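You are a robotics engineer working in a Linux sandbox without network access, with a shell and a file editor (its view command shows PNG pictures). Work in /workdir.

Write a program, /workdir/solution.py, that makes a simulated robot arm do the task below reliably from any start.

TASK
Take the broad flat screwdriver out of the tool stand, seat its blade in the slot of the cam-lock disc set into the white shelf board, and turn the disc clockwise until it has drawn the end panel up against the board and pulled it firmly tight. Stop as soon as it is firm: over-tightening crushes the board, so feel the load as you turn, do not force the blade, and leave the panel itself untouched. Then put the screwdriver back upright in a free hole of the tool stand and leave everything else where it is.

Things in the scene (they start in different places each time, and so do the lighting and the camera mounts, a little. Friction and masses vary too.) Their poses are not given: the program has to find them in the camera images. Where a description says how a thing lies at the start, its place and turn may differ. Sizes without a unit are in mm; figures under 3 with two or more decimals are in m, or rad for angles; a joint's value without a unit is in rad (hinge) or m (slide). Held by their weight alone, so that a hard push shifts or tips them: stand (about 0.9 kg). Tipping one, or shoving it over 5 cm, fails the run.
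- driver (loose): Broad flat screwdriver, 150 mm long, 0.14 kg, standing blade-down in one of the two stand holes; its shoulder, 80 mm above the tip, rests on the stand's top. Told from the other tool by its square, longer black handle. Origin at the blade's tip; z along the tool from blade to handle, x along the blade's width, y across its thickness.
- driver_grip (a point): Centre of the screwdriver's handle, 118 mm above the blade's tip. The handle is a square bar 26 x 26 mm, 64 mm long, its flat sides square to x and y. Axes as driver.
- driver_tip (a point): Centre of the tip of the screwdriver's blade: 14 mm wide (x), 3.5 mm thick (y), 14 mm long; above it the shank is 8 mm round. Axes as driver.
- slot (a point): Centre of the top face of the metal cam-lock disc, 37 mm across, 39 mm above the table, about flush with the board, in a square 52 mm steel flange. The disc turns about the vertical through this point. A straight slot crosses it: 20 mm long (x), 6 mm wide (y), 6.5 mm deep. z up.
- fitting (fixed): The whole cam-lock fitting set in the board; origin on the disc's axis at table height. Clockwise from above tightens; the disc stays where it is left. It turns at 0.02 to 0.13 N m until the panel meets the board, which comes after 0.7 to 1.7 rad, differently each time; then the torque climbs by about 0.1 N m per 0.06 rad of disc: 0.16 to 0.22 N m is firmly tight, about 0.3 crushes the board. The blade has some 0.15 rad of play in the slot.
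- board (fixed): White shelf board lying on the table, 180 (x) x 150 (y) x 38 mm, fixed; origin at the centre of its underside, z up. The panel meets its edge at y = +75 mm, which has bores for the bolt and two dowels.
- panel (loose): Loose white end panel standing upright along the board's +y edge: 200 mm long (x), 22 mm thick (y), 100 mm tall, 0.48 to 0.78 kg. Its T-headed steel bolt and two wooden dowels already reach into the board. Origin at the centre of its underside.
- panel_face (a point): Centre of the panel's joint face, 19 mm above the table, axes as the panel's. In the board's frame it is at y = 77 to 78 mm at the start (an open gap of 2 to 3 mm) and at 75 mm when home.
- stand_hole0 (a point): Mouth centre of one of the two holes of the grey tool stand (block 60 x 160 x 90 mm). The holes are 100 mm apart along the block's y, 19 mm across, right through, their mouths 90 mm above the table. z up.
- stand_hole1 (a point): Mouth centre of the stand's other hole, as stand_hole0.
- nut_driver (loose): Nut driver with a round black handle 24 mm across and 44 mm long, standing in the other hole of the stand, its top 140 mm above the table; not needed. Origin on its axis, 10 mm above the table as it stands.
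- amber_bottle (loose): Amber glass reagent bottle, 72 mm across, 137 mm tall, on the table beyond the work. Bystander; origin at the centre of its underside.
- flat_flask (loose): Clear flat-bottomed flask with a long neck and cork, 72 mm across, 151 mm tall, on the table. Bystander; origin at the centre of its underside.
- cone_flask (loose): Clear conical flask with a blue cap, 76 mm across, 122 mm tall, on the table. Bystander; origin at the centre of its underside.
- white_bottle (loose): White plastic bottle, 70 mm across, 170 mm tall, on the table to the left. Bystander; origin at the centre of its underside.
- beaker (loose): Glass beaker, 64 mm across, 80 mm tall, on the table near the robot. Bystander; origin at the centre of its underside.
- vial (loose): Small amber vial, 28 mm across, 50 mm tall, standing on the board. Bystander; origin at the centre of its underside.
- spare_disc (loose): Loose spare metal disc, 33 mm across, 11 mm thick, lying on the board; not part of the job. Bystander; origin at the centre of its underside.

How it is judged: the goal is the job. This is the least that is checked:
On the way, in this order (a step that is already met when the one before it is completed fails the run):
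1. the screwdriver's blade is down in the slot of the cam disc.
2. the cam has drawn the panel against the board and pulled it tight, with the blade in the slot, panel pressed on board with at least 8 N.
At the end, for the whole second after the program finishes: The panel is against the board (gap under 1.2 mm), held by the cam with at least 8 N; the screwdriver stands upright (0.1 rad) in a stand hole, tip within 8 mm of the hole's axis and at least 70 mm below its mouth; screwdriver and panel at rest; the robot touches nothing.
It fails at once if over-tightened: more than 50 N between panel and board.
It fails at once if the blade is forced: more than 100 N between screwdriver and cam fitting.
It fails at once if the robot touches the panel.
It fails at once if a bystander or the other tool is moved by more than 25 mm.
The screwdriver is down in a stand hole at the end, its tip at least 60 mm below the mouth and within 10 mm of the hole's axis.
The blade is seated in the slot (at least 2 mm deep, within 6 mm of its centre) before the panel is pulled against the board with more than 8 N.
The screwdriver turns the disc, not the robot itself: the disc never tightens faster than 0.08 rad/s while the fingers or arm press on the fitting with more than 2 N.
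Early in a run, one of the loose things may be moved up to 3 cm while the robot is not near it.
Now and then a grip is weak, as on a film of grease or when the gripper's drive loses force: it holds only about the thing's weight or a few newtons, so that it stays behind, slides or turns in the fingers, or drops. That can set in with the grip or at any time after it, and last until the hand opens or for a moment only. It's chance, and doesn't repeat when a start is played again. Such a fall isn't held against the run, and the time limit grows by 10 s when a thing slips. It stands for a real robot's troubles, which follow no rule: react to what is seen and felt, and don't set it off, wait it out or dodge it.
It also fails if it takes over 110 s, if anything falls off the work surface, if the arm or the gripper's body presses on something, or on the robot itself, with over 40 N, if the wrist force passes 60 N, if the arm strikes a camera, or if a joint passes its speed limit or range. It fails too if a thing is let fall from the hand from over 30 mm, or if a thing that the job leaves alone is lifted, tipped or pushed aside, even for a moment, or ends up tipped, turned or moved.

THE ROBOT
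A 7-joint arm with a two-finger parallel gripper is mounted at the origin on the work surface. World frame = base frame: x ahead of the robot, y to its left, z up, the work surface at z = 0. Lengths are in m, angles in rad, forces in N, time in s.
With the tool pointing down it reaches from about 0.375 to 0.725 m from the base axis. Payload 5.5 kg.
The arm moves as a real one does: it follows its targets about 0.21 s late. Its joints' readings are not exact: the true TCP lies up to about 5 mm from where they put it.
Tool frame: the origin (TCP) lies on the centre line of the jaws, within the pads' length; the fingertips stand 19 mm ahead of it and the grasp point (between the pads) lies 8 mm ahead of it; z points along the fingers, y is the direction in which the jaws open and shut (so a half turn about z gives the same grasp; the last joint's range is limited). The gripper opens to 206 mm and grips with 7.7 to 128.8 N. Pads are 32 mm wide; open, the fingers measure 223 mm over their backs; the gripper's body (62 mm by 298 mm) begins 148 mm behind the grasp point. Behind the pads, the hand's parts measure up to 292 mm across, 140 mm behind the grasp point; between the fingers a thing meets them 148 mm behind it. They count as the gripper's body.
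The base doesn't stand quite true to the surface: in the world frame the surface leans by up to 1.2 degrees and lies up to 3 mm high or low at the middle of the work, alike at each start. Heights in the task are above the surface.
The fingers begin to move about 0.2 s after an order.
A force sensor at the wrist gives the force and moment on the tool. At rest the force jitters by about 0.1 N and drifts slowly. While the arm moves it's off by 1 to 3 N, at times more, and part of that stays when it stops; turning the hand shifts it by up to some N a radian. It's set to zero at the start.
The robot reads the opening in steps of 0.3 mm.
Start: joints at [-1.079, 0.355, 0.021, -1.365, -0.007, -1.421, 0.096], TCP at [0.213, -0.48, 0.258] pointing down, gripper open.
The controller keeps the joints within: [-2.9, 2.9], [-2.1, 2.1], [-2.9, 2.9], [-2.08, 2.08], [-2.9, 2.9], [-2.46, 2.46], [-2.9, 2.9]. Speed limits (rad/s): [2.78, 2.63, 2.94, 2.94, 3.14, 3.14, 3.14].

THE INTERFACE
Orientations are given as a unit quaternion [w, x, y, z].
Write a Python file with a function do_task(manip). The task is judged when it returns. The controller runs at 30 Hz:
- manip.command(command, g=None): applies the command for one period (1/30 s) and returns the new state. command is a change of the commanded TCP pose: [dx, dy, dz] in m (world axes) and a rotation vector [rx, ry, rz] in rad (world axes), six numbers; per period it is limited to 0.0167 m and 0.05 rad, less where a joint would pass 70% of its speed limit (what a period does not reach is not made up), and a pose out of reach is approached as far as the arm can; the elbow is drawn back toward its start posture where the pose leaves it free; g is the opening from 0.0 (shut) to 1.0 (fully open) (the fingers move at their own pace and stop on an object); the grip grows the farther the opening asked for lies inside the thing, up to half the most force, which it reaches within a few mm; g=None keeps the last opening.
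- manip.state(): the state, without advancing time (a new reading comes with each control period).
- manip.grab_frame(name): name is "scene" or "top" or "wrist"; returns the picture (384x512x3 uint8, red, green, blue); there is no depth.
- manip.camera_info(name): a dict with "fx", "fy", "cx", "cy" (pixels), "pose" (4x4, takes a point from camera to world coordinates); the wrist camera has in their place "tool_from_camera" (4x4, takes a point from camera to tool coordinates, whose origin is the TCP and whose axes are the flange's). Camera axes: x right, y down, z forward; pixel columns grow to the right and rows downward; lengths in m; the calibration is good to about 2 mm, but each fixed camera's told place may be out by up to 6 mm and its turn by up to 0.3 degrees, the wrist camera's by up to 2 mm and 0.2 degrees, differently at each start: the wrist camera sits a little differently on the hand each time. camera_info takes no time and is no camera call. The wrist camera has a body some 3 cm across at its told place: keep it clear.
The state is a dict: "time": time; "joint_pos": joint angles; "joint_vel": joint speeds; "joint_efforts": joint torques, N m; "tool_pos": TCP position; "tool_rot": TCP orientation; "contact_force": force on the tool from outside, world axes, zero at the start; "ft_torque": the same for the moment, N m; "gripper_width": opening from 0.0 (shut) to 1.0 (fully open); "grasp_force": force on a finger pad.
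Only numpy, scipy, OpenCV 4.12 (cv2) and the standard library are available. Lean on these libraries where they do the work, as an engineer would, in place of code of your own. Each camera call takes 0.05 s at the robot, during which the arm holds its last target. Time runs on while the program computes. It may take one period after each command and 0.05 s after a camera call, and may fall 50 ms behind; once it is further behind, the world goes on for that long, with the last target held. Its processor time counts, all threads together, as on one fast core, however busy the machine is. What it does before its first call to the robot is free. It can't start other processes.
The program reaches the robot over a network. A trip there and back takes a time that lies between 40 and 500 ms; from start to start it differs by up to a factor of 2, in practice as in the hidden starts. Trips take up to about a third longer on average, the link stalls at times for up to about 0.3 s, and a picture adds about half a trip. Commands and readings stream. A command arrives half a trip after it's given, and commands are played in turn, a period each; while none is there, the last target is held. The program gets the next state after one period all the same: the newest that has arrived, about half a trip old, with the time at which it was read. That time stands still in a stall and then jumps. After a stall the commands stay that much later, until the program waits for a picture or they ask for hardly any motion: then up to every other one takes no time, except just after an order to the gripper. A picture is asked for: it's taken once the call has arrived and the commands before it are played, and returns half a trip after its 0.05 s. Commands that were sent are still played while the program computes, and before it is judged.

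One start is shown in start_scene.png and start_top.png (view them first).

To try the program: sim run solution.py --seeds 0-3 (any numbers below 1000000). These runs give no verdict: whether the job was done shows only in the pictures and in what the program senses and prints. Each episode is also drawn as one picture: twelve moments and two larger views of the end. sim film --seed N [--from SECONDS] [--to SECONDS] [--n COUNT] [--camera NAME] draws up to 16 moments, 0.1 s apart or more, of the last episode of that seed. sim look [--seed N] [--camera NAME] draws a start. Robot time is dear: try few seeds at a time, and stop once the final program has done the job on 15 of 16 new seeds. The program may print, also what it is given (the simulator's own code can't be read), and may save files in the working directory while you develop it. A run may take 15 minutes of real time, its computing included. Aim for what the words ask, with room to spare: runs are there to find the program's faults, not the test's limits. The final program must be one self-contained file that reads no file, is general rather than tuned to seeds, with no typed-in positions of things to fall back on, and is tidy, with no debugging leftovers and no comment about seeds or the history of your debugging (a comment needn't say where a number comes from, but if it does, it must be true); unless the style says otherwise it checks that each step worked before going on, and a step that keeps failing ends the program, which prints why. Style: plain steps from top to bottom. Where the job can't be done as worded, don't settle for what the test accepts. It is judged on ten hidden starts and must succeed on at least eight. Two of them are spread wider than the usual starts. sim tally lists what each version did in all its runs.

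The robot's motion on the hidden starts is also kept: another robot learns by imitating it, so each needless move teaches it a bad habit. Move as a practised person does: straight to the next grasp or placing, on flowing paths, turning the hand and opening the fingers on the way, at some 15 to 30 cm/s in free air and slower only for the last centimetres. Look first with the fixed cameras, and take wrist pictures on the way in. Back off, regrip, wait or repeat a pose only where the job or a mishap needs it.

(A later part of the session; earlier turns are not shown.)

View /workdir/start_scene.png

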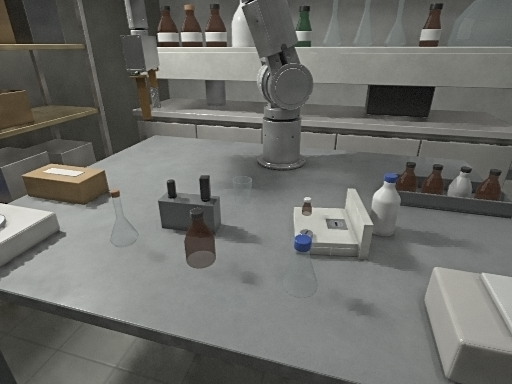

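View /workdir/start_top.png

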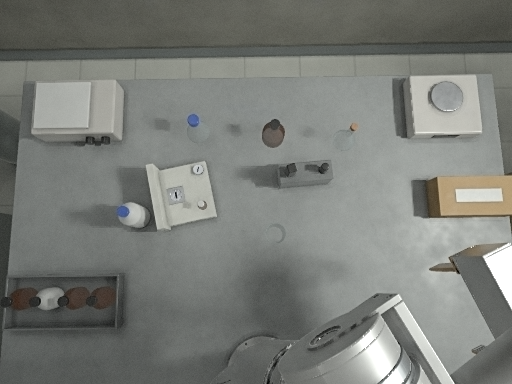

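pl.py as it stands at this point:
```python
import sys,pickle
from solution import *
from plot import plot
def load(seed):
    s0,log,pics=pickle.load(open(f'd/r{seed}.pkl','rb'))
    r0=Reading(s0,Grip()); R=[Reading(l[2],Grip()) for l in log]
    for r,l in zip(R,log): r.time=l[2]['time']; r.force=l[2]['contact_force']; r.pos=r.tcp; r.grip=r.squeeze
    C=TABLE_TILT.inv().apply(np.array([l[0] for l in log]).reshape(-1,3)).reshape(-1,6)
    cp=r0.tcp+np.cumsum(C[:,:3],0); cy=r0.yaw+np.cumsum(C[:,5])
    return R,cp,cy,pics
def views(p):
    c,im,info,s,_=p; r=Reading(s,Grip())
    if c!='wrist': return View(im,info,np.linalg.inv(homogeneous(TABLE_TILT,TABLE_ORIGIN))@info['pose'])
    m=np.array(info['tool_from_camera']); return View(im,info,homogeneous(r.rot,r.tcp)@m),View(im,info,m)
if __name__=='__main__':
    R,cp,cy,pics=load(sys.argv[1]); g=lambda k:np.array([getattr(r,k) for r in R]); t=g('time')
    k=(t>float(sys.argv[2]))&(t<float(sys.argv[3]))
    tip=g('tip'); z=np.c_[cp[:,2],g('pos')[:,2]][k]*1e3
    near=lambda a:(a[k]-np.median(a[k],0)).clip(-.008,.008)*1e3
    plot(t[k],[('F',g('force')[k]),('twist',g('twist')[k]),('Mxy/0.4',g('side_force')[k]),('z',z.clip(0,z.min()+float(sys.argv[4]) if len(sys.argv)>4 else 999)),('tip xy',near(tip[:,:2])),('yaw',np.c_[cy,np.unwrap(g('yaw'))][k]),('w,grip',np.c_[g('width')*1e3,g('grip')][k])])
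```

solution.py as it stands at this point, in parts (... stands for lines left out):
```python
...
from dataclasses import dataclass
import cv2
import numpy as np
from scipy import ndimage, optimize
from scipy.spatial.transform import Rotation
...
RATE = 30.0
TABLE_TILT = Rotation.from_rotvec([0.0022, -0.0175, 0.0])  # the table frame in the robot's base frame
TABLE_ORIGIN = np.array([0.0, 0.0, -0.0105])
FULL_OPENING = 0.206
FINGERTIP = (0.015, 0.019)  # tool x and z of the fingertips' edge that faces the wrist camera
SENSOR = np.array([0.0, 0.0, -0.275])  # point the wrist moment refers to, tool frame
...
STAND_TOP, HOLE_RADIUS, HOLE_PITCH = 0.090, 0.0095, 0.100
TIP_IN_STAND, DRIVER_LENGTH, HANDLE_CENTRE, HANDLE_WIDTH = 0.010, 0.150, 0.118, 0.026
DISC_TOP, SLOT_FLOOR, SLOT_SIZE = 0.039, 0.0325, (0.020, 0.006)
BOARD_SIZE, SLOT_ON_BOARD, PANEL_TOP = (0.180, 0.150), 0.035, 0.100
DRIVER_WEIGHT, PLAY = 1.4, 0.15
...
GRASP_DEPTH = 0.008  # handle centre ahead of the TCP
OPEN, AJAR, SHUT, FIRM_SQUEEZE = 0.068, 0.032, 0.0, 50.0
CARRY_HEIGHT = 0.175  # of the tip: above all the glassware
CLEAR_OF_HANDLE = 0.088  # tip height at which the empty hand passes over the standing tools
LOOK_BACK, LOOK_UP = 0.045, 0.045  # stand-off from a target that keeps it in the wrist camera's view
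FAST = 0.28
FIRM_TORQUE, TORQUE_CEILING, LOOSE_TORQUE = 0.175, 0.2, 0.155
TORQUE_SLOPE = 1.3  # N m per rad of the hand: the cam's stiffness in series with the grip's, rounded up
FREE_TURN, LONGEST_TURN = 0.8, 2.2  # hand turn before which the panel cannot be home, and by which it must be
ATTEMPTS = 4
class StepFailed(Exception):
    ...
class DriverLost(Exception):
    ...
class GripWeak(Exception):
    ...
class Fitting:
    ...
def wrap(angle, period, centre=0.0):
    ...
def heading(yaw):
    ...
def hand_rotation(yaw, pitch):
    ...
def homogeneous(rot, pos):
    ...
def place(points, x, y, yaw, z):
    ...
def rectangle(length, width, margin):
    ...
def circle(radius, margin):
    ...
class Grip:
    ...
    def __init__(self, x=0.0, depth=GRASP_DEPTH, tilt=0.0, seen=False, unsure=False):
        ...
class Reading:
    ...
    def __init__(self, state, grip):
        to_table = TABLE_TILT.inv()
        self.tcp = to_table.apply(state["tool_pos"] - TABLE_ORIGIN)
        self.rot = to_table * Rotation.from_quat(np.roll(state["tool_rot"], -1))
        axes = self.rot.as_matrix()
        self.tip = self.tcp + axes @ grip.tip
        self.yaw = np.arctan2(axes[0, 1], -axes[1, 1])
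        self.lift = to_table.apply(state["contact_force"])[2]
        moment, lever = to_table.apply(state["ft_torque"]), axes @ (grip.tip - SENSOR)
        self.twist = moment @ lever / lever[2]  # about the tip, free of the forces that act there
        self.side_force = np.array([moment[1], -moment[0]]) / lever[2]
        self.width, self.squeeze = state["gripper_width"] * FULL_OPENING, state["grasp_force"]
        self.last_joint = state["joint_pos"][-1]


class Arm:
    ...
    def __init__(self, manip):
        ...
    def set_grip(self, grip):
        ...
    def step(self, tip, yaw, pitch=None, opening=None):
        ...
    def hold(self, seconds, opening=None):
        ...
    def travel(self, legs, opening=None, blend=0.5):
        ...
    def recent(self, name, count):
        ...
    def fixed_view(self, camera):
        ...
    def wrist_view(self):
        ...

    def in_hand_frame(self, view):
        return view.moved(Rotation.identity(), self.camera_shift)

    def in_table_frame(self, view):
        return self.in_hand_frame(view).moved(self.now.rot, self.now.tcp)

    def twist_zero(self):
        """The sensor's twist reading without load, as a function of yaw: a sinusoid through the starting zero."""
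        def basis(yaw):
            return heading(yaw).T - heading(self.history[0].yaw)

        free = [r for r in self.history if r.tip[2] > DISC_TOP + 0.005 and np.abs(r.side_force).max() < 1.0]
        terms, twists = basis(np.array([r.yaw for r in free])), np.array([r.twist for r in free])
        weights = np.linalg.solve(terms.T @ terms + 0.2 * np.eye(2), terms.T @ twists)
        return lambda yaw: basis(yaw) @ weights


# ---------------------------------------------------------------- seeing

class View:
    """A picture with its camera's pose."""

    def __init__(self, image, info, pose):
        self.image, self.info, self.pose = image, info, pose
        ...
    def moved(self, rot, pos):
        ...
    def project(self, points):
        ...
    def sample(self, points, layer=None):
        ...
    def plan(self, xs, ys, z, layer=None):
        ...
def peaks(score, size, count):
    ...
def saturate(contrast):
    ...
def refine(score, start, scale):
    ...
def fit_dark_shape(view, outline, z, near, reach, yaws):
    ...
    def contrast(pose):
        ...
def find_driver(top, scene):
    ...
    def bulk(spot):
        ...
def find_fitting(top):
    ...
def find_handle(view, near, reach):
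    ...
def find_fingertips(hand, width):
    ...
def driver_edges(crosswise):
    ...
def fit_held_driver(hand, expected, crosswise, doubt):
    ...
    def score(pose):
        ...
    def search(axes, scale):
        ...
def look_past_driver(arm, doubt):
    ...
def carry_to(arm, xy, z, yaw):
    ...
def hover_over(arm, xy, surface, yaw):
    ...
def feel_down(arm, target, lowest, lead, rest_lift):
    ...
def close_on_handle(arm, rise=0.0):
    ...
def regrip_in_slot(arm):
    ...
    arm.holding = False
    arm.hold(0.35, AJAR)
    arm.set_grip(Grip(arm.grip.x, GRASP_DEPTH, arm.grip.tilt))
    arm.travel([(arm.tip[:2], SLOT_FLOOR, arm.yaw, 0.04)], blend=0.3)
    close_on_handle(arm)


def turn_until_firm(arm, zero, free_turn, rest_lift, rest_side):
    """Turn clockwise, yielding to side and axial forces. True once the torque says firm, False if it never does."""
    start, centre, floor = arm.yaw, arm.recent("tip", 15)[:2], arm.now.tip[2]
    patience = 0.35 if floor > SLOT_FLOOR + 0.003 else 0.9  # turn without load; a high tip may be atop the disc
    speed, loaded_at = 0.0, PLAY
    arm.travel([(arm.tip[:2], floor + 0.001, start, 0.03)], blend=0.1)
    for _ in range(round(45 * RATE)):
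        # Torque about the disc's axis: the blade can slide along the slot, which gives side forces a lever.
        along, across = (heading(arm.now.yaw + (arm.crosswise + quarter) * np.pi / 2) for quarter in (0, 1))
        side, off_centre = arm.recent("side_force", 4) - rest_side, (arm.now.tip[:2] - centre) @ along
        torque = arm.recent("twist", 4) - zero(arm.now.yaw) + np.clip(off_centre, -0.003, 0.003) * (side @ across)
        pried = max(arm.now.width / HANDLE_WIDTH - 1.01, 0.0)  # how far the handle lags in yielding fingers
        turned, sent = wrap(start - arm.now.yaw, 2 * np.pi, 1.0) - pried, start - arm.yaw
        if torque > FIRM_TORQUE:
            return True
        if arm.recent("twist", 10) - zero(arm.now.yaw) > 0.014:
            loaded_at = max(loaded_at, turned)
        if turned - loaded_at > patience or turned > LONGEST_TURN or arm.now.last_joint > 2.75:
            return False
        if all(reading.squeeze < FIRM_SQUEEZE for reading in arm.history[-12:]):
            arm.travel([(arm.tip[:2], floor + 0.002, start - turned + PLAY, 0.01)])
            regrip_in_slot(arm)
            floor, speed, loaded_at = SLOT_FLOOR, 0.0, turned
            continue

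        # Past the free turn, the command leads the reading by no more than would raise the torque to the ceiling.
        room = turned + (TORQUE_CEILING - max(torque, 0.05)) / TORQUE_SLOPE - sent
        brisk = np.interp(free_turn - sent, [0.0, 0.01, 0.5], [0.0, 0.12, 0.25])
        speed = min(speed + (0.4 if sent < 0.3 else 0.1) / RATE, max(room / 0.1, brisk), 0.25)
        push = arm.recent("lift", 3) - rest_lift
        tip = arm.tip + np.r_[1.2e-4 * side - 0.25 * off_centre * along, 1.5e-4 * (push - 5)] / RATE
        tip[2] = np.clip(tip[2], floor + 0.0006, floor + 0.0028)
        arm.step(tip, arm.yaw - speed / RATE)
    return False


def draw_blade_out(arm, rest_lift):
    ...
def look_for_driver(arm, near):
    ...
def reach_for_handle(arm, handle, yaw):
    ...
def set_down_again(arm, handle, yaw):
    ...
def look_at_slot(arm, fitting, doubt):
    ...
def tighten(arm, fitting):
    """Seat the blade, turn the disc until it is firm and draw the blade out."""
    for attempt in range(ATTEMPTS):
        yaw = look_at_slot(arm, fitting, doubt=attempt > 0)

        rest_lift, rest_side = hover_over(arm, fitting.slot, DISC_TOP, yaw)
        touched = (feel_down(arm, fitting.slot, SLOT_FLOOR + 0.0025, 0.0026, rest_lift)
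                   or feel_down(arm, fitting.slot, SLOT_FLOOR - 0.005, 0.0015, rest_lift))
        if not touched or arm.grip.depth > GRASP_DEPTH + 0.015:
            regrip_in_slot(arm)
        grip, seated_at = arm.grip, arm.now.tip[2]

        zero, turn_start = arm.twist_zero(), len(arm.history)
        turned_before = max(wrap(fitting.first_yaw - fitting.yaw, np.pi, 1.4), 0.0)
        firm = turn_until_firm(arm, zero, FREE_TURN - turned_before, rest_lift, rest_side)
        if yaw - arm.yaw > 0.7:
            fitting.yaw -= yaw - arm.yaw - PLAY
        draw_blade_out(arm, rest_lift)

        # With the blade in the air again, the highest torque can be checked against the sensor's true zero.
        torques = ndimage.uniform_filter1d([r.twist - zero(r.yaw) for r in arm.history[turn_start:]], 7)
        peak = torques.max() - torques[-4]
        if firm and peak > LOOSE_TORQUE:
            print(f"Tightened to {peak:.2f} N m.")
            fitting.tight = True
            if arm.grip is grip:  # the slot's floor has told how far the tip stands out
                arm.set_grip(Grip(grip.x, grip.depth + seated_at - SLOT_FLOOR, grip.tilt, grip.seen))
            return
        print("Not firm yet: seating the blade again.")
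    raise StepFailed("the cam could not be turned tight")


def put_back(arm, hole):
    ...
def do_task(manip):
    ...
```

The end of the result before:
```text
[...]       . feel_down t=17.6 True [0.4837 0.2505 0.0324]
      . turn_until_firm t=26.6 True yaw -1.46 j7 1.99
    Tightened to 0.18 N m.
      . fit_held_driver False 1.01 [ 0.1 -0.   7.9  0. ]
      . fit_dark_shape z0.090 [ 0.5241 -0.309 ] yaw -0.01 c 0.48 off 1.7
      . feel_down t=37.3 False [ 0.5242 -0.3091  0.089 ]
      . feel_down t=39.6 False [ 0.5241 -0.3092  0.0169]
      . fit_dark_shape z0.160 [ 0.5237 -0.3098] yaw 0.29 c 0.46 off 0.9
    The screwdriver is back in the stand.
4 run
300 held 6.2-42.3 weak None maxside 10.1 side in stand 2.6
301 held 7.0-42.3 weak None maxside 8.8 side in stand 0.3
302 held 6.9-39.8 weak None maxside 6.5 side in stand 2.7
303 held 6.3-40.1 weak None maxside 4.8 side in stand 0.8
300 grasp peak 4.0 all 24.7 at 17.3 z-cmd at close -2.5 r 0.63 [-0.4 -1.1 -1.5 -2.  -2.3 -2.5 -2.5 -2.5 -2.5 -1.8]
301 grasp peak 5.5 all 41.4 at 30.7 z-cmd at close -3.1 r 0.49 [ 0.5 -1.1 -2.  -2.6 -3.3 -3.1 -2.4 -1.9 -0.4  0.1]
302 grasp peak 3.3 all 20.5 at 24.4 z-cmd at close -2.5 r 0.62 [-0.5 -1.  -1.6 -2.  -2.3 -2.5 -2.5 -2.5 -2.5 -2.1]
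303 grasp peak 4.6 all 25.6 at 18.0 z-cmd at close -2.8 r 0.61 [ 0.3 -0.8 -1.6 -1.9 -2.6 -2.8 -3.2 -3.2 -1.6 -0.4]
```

```bash
cd /workdir && python3 pl.py 300 0 42 300; cp m.png m3.png;  python3 pl.py 300 25 33 15; cp m.png m2.png; python3 pl.py 301 26 33 15
```

View /workdir/m3.png

View /workdir/m2.png

View /workdir/m.png

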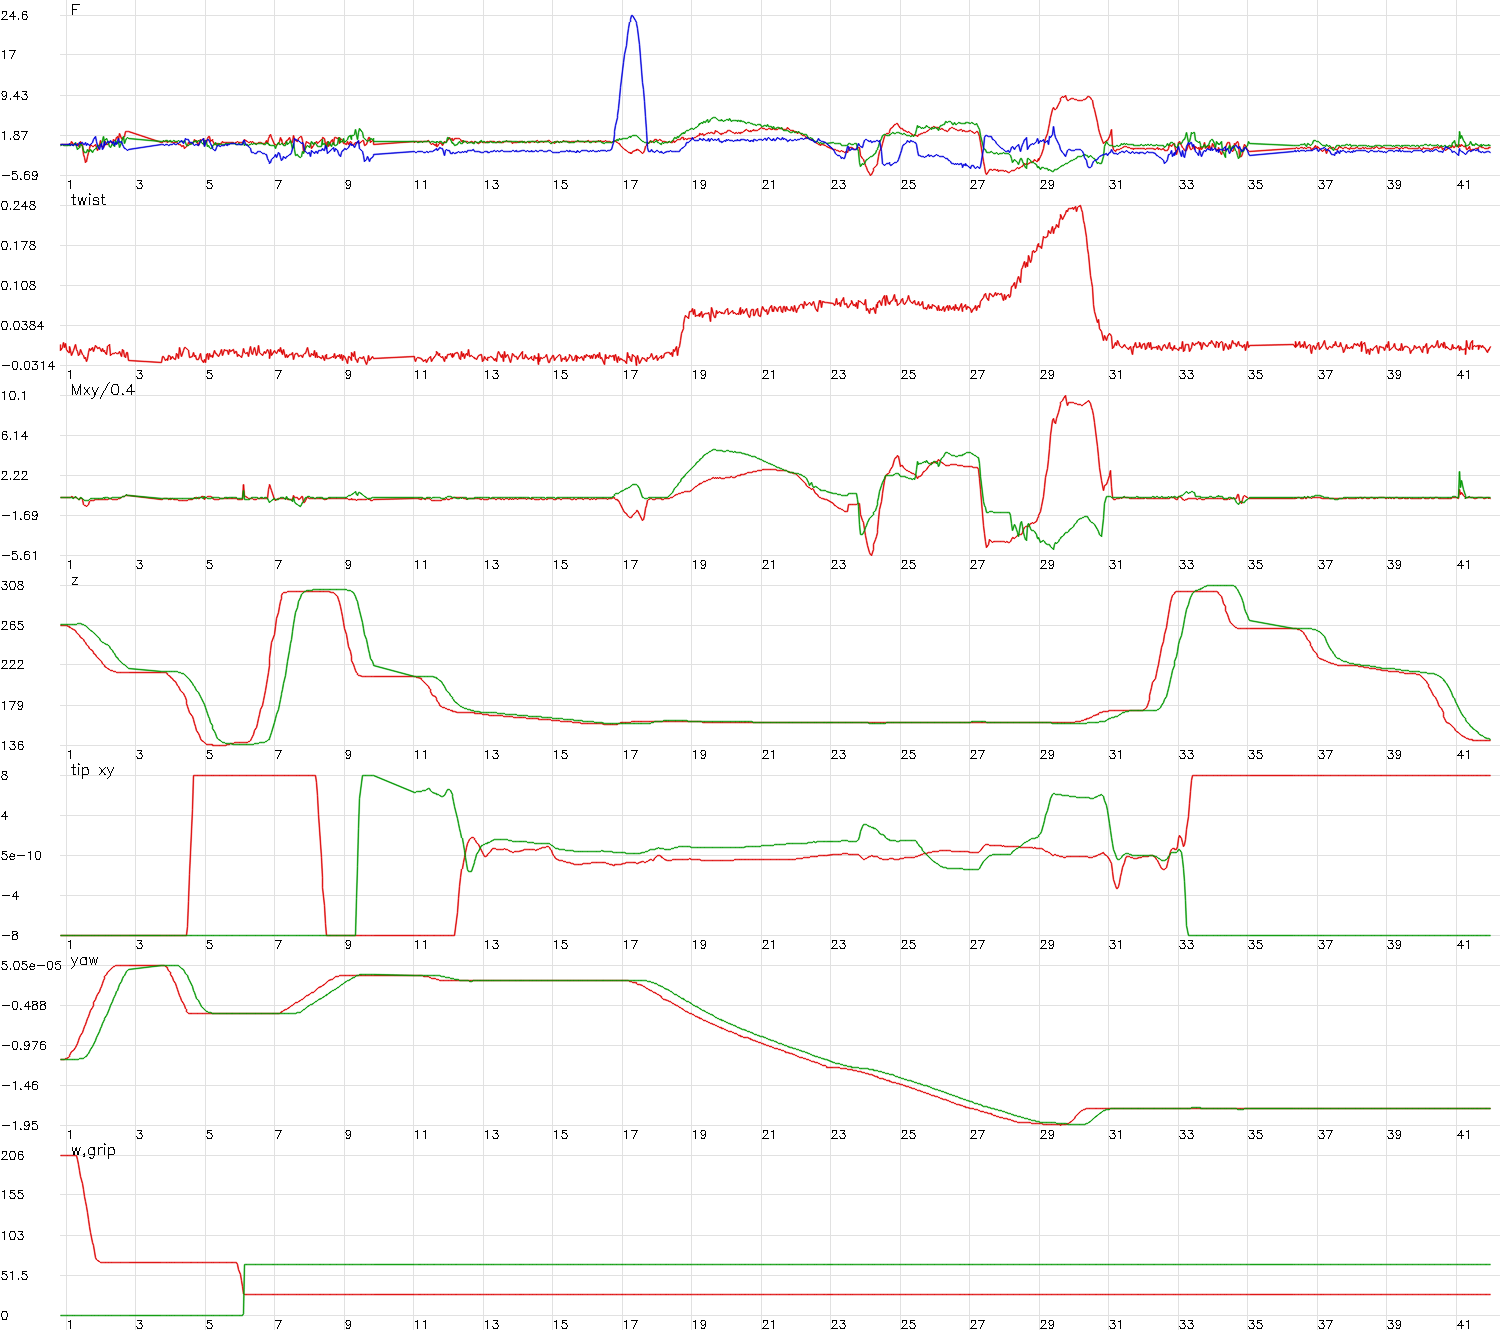

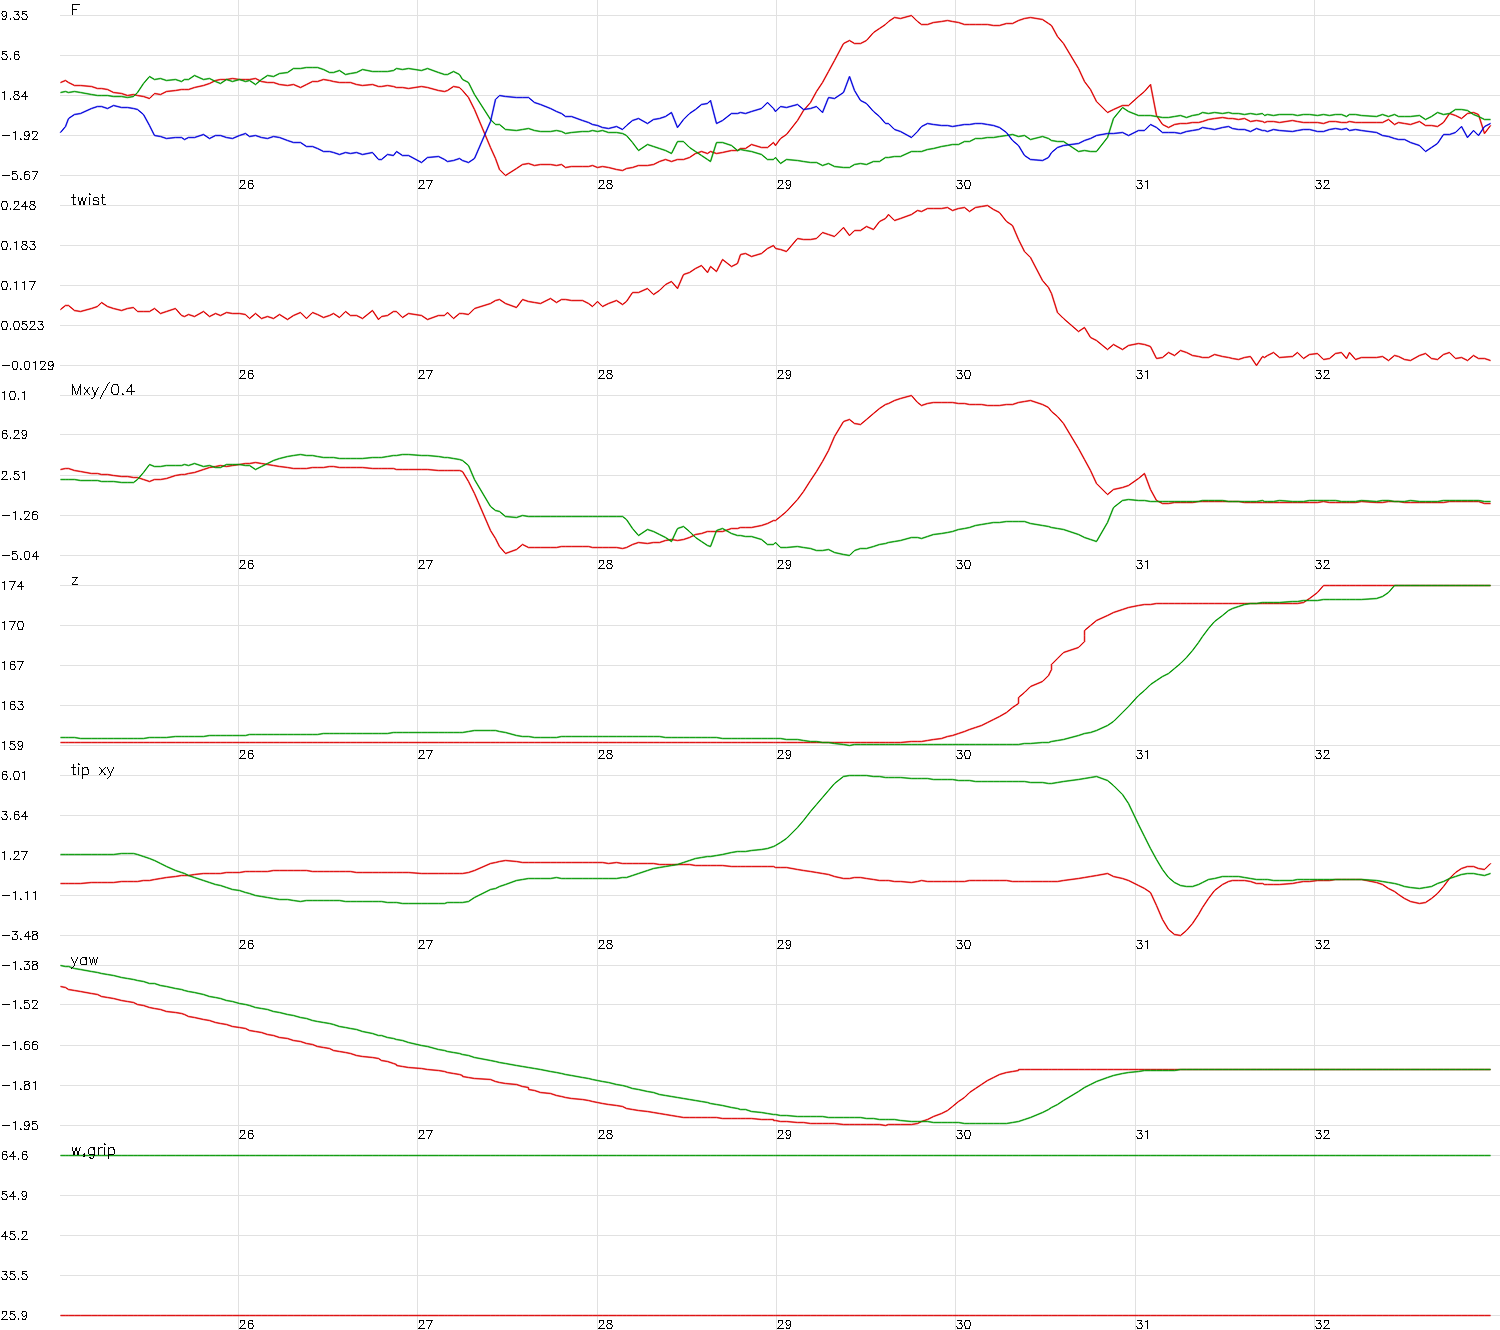

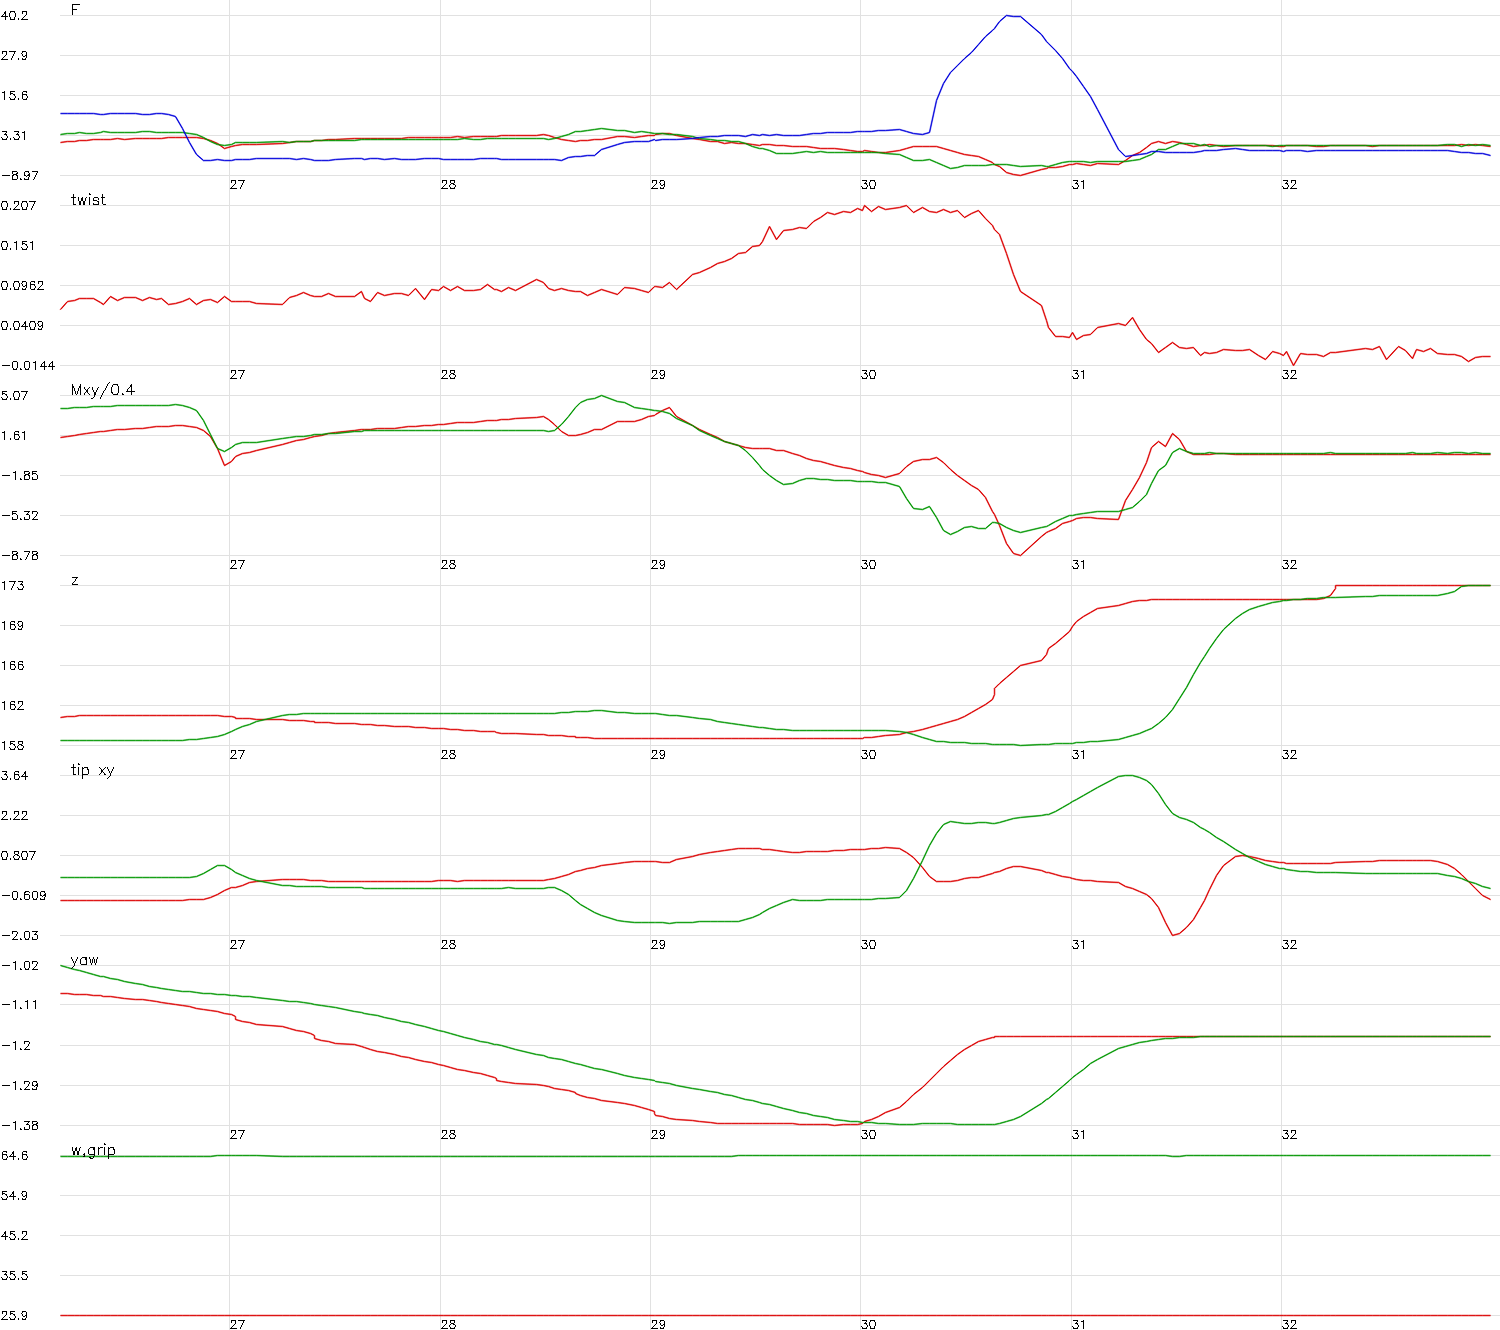

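```bash
cd /workdir && cat > t16.py <<'E'
from pl import *
import sys
for s in sys.argv[1:]:
    R,cp,cy,pics=load(s)
    g=lambda k:np.array([getattr(r,k) for r in R]); t=g('time'); lift=g('lift'); tip=g('tip'); yaw=np.unwrap(g('yaw'))
    low=(tip[:,2]<0.045)&(t>10)&(g('width')<.03)
    i0=np.argmax(low); rest=lift[i0]
    i=np.argmax(low&(lift-rest>5)); floor=tip[i,2]
    k=np.where(low)[0]; e=k[np.argmin(yaw[k])]
    a=i+np.argmax(yaw[i]-yaw[i:]>0.1)
    h=(tip[a:e,2]-floor)*1e3
    print(s,'touch %.0f'%lift[i:a].max(),'turn %.0f'%lift[a:e+45].max(),'h pct',np.percentile(h,[0,50,90,100]).round(1),'h at end %.1f'%h[-1])
E
python3 t16.py 11 12 13 14 15 16 17 18 19 20 21 22 200 201 202 203 204 205 206 207 300 301 302 303
```

```text
11 touch 11 turn 38 h pct [ 21.7  23.2  73.8 166.9] h at end 22.7
12 touch 28 turn 36 h pct [-3.  -0.1  1.8  2.5] h at end -0.7
13 touch 20 turn 30 h pct [-0.1  1.2  2.6  2.8] h at end -0.1
14 touch 20 turn 25 h pct [-0.3  1.3  2.1  2.8] h at end 1.9
15 touch 28 turn 19 h pct [-0.2  1.7  2.7  2.8] h at end 2.6
16 touch 24 turn 20 h pct [-0.1  1.1  2.5  2.6] h at end -0.1
17 touch 33 turn 20 h pct [-0.2  2.   2.8  3. ] h at end 0.7
18 touch 26 turn 5 h pct [0.2 0.7 2.4 2.7] h at end 0.5
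19 touch 19 turn 39 h pct [-0.5 -0.   1.1  1.1] h at end -0.5
20 touch 24 turn 16 h pct [-0.1  0.9  2.6  2.8] h at end -0.1
21 touch 16 turn 6 h pct [-106.4 -105.8 -104.9 -104.8] h at end -105.7
22 touch 41 turn 5 h pct [22.9 23.6 24.6 25. ] h at end 23.4
200 touch 28 turn 15 h pct [-0.1  1.3  2.6  2.8] h at end 1.2
201 touch 43 turn 10 h pct [-0.1  0.7  2.1  2.5] h at end 0.6
202 touch 28 turn 1 h pct [0.2 1.  2.6 2.9] h at end 0.9
203 touch 15 turn 3 h pct [6.3 7.2 7.3 8.8] h at end 7.1
204 touch 30 turn 18 h pct [-0.1  0.7  2.3  2.5] h at end -0.1
205 touch 24 turn 25 h pct [-0.3  0.8  2.4  2.6] h at end -0.1
206 touch 29 turn 19 h pct [-0.2  1.1  2.6  2.8] h at end 2.6
207 touch 20 turn 8 h pct [-0.1  0.7  2.1  2.5] h at end 0.0
300 touch 25 turn 3 h pct [0.1 1.2 2.2 2.8] h at end 0.5
301 touch 28 turn 40 h pct [-0.3  1.1  2.4  2.7] h at end -0.3
302 touch 17 turn 20 h pct [-0.2  0.9  2.9  3. ] h at end 1.6
303 touch 25 turn 4 h pct [0.6 1.1 2.4 2.7] h at end 1.1
```

```bash
cd /workdir && cp solution.py v2.py && python3 - <<'E'
s=open('solution.py').read()
def rep(a,b):
    global s
    assert s.count(a)==1,a
    s=s.replace(a,b)

# gauge class
old=s[s.index('    def twist_zero(self):'):s.index('# ---------------------------------------------------------------- seeing')]
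new='''
class TorqueGauge:
    """Reads the torque on the disc from the wrist sensor; set up when the blade has just been seated."""

    def __init__(self, arm, rest_side):
        self.rest_side, self.centre = rest_side, arm.recent("tip", 15)[:2]
        self.blade_turn, self.first_yaw = arm.crosswise * np.pi / 2, arm.history[0].yaw
        # Without load, the twist reading is a sinusoid of the hand's yaw through the starting zero.
        free = [r for r in arm.history if r.tip[2] > DISC_TOP + 0.005 and np.abs(r.side_force).max() < 1.0]
        terms, twists = self.basis(np.array([r.yaw for r in free])), np.array([r.twist for r in free])
        self.weights = np.linalg.solve(terms.T @ terms + 0.2 * np.eye(2), terms.T @ twists)

    def basis(self, yaw):
        return heading(yaw).T - heading(self.first_yaw)

    def twist(self, reading):
        return reading.twist - self.basis(reading.yaw) @ self.weights

    def off_centre(self, reading):
        """How far the blade has slid along the slot, as a vector."""
        along = heading(reading.yaw + self.blade_turn)
        return (reading.tip[:2] - self.centre) @ along * along

    def torque(self, reading):
        """About the disc's axis: a blade that is off centre gives side forces a lever, up to the slot's end."""
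        lever, force = self.off_centre(reading), reading.side_force - self.rest_side
        lever *= 0.003 / max(np.linalg.norm(lever), 0.003)
        return self.twist(reading) + lever[0] * force[1] - lever[1] * force[0]


'''
rep(old,new)
rep('''def turn_until_firm(arm, zero, free_turn, rest_lift, rest_side):''','''def turn_until_firm(arm, gauge, free_turn, rest_lift):''')
rep('''    start, centre, floor = arm.yaw, arm.recent("tip", 15)[:2], arm.now.tip[2]
''','''    start, floor = arm.yaw, arm.now.tip[2]
''')
rep('floor + 0.001, start, 0.03)]','floor + 0.0015, start, 0.03)]')
old=s[s.index("        # Torque about the disc's axis: the blade"):s.index("        pried = max(")]
rep(old,'''        torque = np.mean([gauge.torque(reading) for reading in arm.history[-4:]])
''')
rep('''        if arm.recent("twist", 10) - zero(arm.now.yaw) > 0.014:''','''        if np.mean([gauge.twist(reading) for reading in arm.history[-10:]]) > 0.014:''')
rep('''        push = arm.recent("lift", 3) - rest_lift
        tip = arm.tip + np.r_[1.2e-4 * side - 0.25 * off_centre * along, 1.5e-4 * (push - 5)] / RATE
        tip[2] = np.clip(tip[2], floor + 0.0006, floor + 0.0028)
''','''        side, push = arm.recent("side_force", 4) - gauge.rest_side, arm.recent("lift", 3) - rest_lift
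        tip = arm.tip + np.r_[1.2e-4 * side - 0.25 * gauge.off_centre(arm.now), 1.5e-4 * (push - 5)] / RATE
        tip[2] = np.clip(tip[2], floor + 0.0015, floor + 0.0028)  # off the floor, as the arm sags at times
''')
rep('''        zero, turn_start = arm.twist_zero(), len(arm.history)''','''        gauge, turn_start = TorqueGauge(arm, rest_side), len(arm.history)''')
rep('''turn_until_firm(arm, zero, FREE_TURN - turned_before, rest_lift, rest_side)''','''turn_until_firm(arm, gauge, FREE_TURN - turned_before, rest_lift)''')
rep('''[r.twist - zero(r.yaw) for r in arm.history[turn_start:]]''','''[gauge.torque(reading) for reading in arm.history[turn_start:]]''')
open('solution.py','w').write(s)
E
awk 'length>120' solution.py; sed -n 175,225p solution.py; cat rec.py
cat > t17.py <<'E'
from pl import *
import sys,types
for s in sys.argv[1:]:
    R,cp,cy,pics=load(s)
    g=lambda k:np.array([getattr(r,k) for r in R]); t=g('time'); lift=g('lift'); tip=g('tip'); yaw=np.unwrap(g('yaw'))
    low=(tip[:,2]<0.045)&(t>10)&(g('width')<.03)
    i0=np.argmax(low); i=np.argmax(low&(lift-lift[i0]>5))+1
    arm=types.SimpleNamespace(history=R[:i],crosswise=False,recent=lambda n,c:np.mean([getattr(r,n) for r in R[i-c:i]],0))
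    G=TorqueGauge(arm,g('side_force')[i0:i0+8].mean(0))
    k=np.where(low)[0]; e=k[-1]+18
    q=ndimage.uniform_filter1d([G.torque(r) for r in R[i:e]],7); w=ndimage.uniform_filter1d([G.twist(r) for r in R[i:e]],7)
    print(s,'corrected %.3f raw %.3f zero %.3f %.3f'%(q.max()-q[-4],w.max()-w[-4],q[-4],w[-4]))
E
python3 t17.py 200 201 202 204 205 206 207 300 301 302 303
```

```text
        window = np.hanning(round(blend * RATE) + 2)[1:-1]
        ticks = np.arange(2 - len(window), times[-1] * RATE + len(window)) / RATE
        path = [np.convolve(np.interp(ticks, times, column), window / window.sum(), "valid")
                for column in np.transpose(poses)]
        for pose in np.transpose(path):
            self.step(pose[:3], pose[3], pose[4], opening)

    def recent(self, name, count):
        return np.mean([getattr(reading, name) for reading in self.history[-count:]], axis=0)

    def fixed_view(self, camera):
        image, info = self.manip.grab_frame(camera), self.manip.camera_info(camera)
        return View(image, info, np.linalg.inv(homogeneous(TABLE_TILT, TABLE_ORIGIN)) @ info["pose"])

    def wrist_view(self):
        """A wrist picture in the tool frame, taken at rest: only then does it agree with the reading."""
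        self.hold(0.2)
        image, info = self.manip.grab_frame("wrist"), self.manip.camera_info("wrist")
        settled = self.manip.state()["time"] + 0.3
        while self.manip.state()["time"] < settled:
            image = self.manip.grab_frame("wrist")
        self.now = Reading(self.manip.state(), self.grip)
        self.tcp, self.rot, self.tip = self.now.tcp, self.now.rot, self.now.tip  # a move may have fallen short
        return View(image, info, np.array(info["tool_from_camera"]))

    def in_hand_frame(self, view):
        return view.moved(Rotation.identity(), self.camera_shift)

    def in_table_frame(self, view):
        return self.in_hand_frame(view).moved(self.now.rot, self.now.tcp)


class TorqueGauge:
    """Reads the torque on the disc from the wrist sensor; set up when the blade has just been seated."""

    def __init__(self, arm, rest_side):
        self.rest_side, self.centre = rest_side, arm.recent("tip", 15)[:2]
        self.blade_turn, self.first_yaw = arm.crosswise * np.pi / 2, arm.history[0].yaw
        # Without load, the twist reading is a sinusoid of the hand's yaw through the starting zero.
        free = [r for r in arm.history if r.tip[2] > DISC_TOP + 0.005 and np.abs(r.side_force).max() < 1.0]
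        terms, twists = self.basis(np.array([r.yaw for r in free])), np.array([r.twist for r in free])
        self.weights = np.linalg.solve(terms.T @ terms + 0.2 * np.eye(2), terms.T @ twists)

    def basis(self, yaw):
        return heading(yaw).T - heading(self.first_yaw)

    def twist(self, reading):
        return reading.twist - self.basis(reading.yaw) @ self.weights

    def off_centre(self, reading):
        """How far the blade has slid along the slot, as a vector."""

# ---- development recorder
import pickle as _pk, os as _os
np.set_printoptions(precision=4,suppress=True,linewidth=150)
_task=do_task
class _Rec:
    def __init__(s,m): s.m=m; s.log=[]; s.pics=[]
    def state(s): return s.m.state()
    def camera_info(s,c): return s.m.camera_info(c)
    def command(s,c,g=None):
        st=s.m.command(c,g); s.log.append((np.array(c),g,st)); return st
    def grab_frame(s,c):
        im=s.m.grab_frame(c); s.pics.append((c,im,s.m.camera_info(c),s.m.state(),len(s.log))); return im
def do_task(m):
    r=_Rec(m); s0=m.state()
    try: _task(r)
    finally:
        f='d/rec_%s.pkl'%_os.urandom(3).hex(); _pk.dump((s0,r.log,r.pics),open(f,'wb')); print(f)
def _trace(name,fmt):
    f=globals()[name]
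    def g(*a,**k):
        r=f(*a,**k); print('  .',name,fmt(r,a)); return r
    globals()[name]=g
_T=lambda a:'t=%.1f'%a[0].manip.state()['time']
_trace('fit_dark_shape',lambda r,a:'z%.3f %s yaw %.2f c %.2f off %.1f'%(a[2],r[0],r[1],r[2],1e3*np.linalg.norm(r[0]-a[3])))
_trace('fit_held_driver',lambda r,a:'%s %.2f %s'%(a[2],r[0],(r[1]*1e3).round(1)))
_trace('feel_down',lambda r,a:'%s %s %s'%(_T(a),r,a[0].now.tip))
_trace('turn_until_firm',lambda r,a:'%s %s yaw %.2f j7 %.2f'%(_T(a),r,a[0].yaw,a[0].now.last_joint))
200 corrected 0.198 raw 0.184 zero 0.002 0.001
201 corrected 0.197 raw 0.195 zero 0.001 0.001
202 corrected 0.192 raw 0.193 zero -0.002 -0.002
204 corrected 0.194 raw 0.191 zero 0.001 0.001
205 corrected 0.197 raw 0.192 zero -0.006 -0.006
206 corrected 0.176 raw 0.173 zero 0.005 0.004
207 corrected 0.191 raw 0.200 zero 0.001 0.001
300 corrected 0.213 raw 0.241 zero -0.017 -0.017
301 corrected 0.190 raw 0.188 zero 0.003 0.002
302 corrected 0.209 raw 0.215 zero 0.001 0.001
303 corrected 0.181 raw 0.179 zero 0.002 0.002
```

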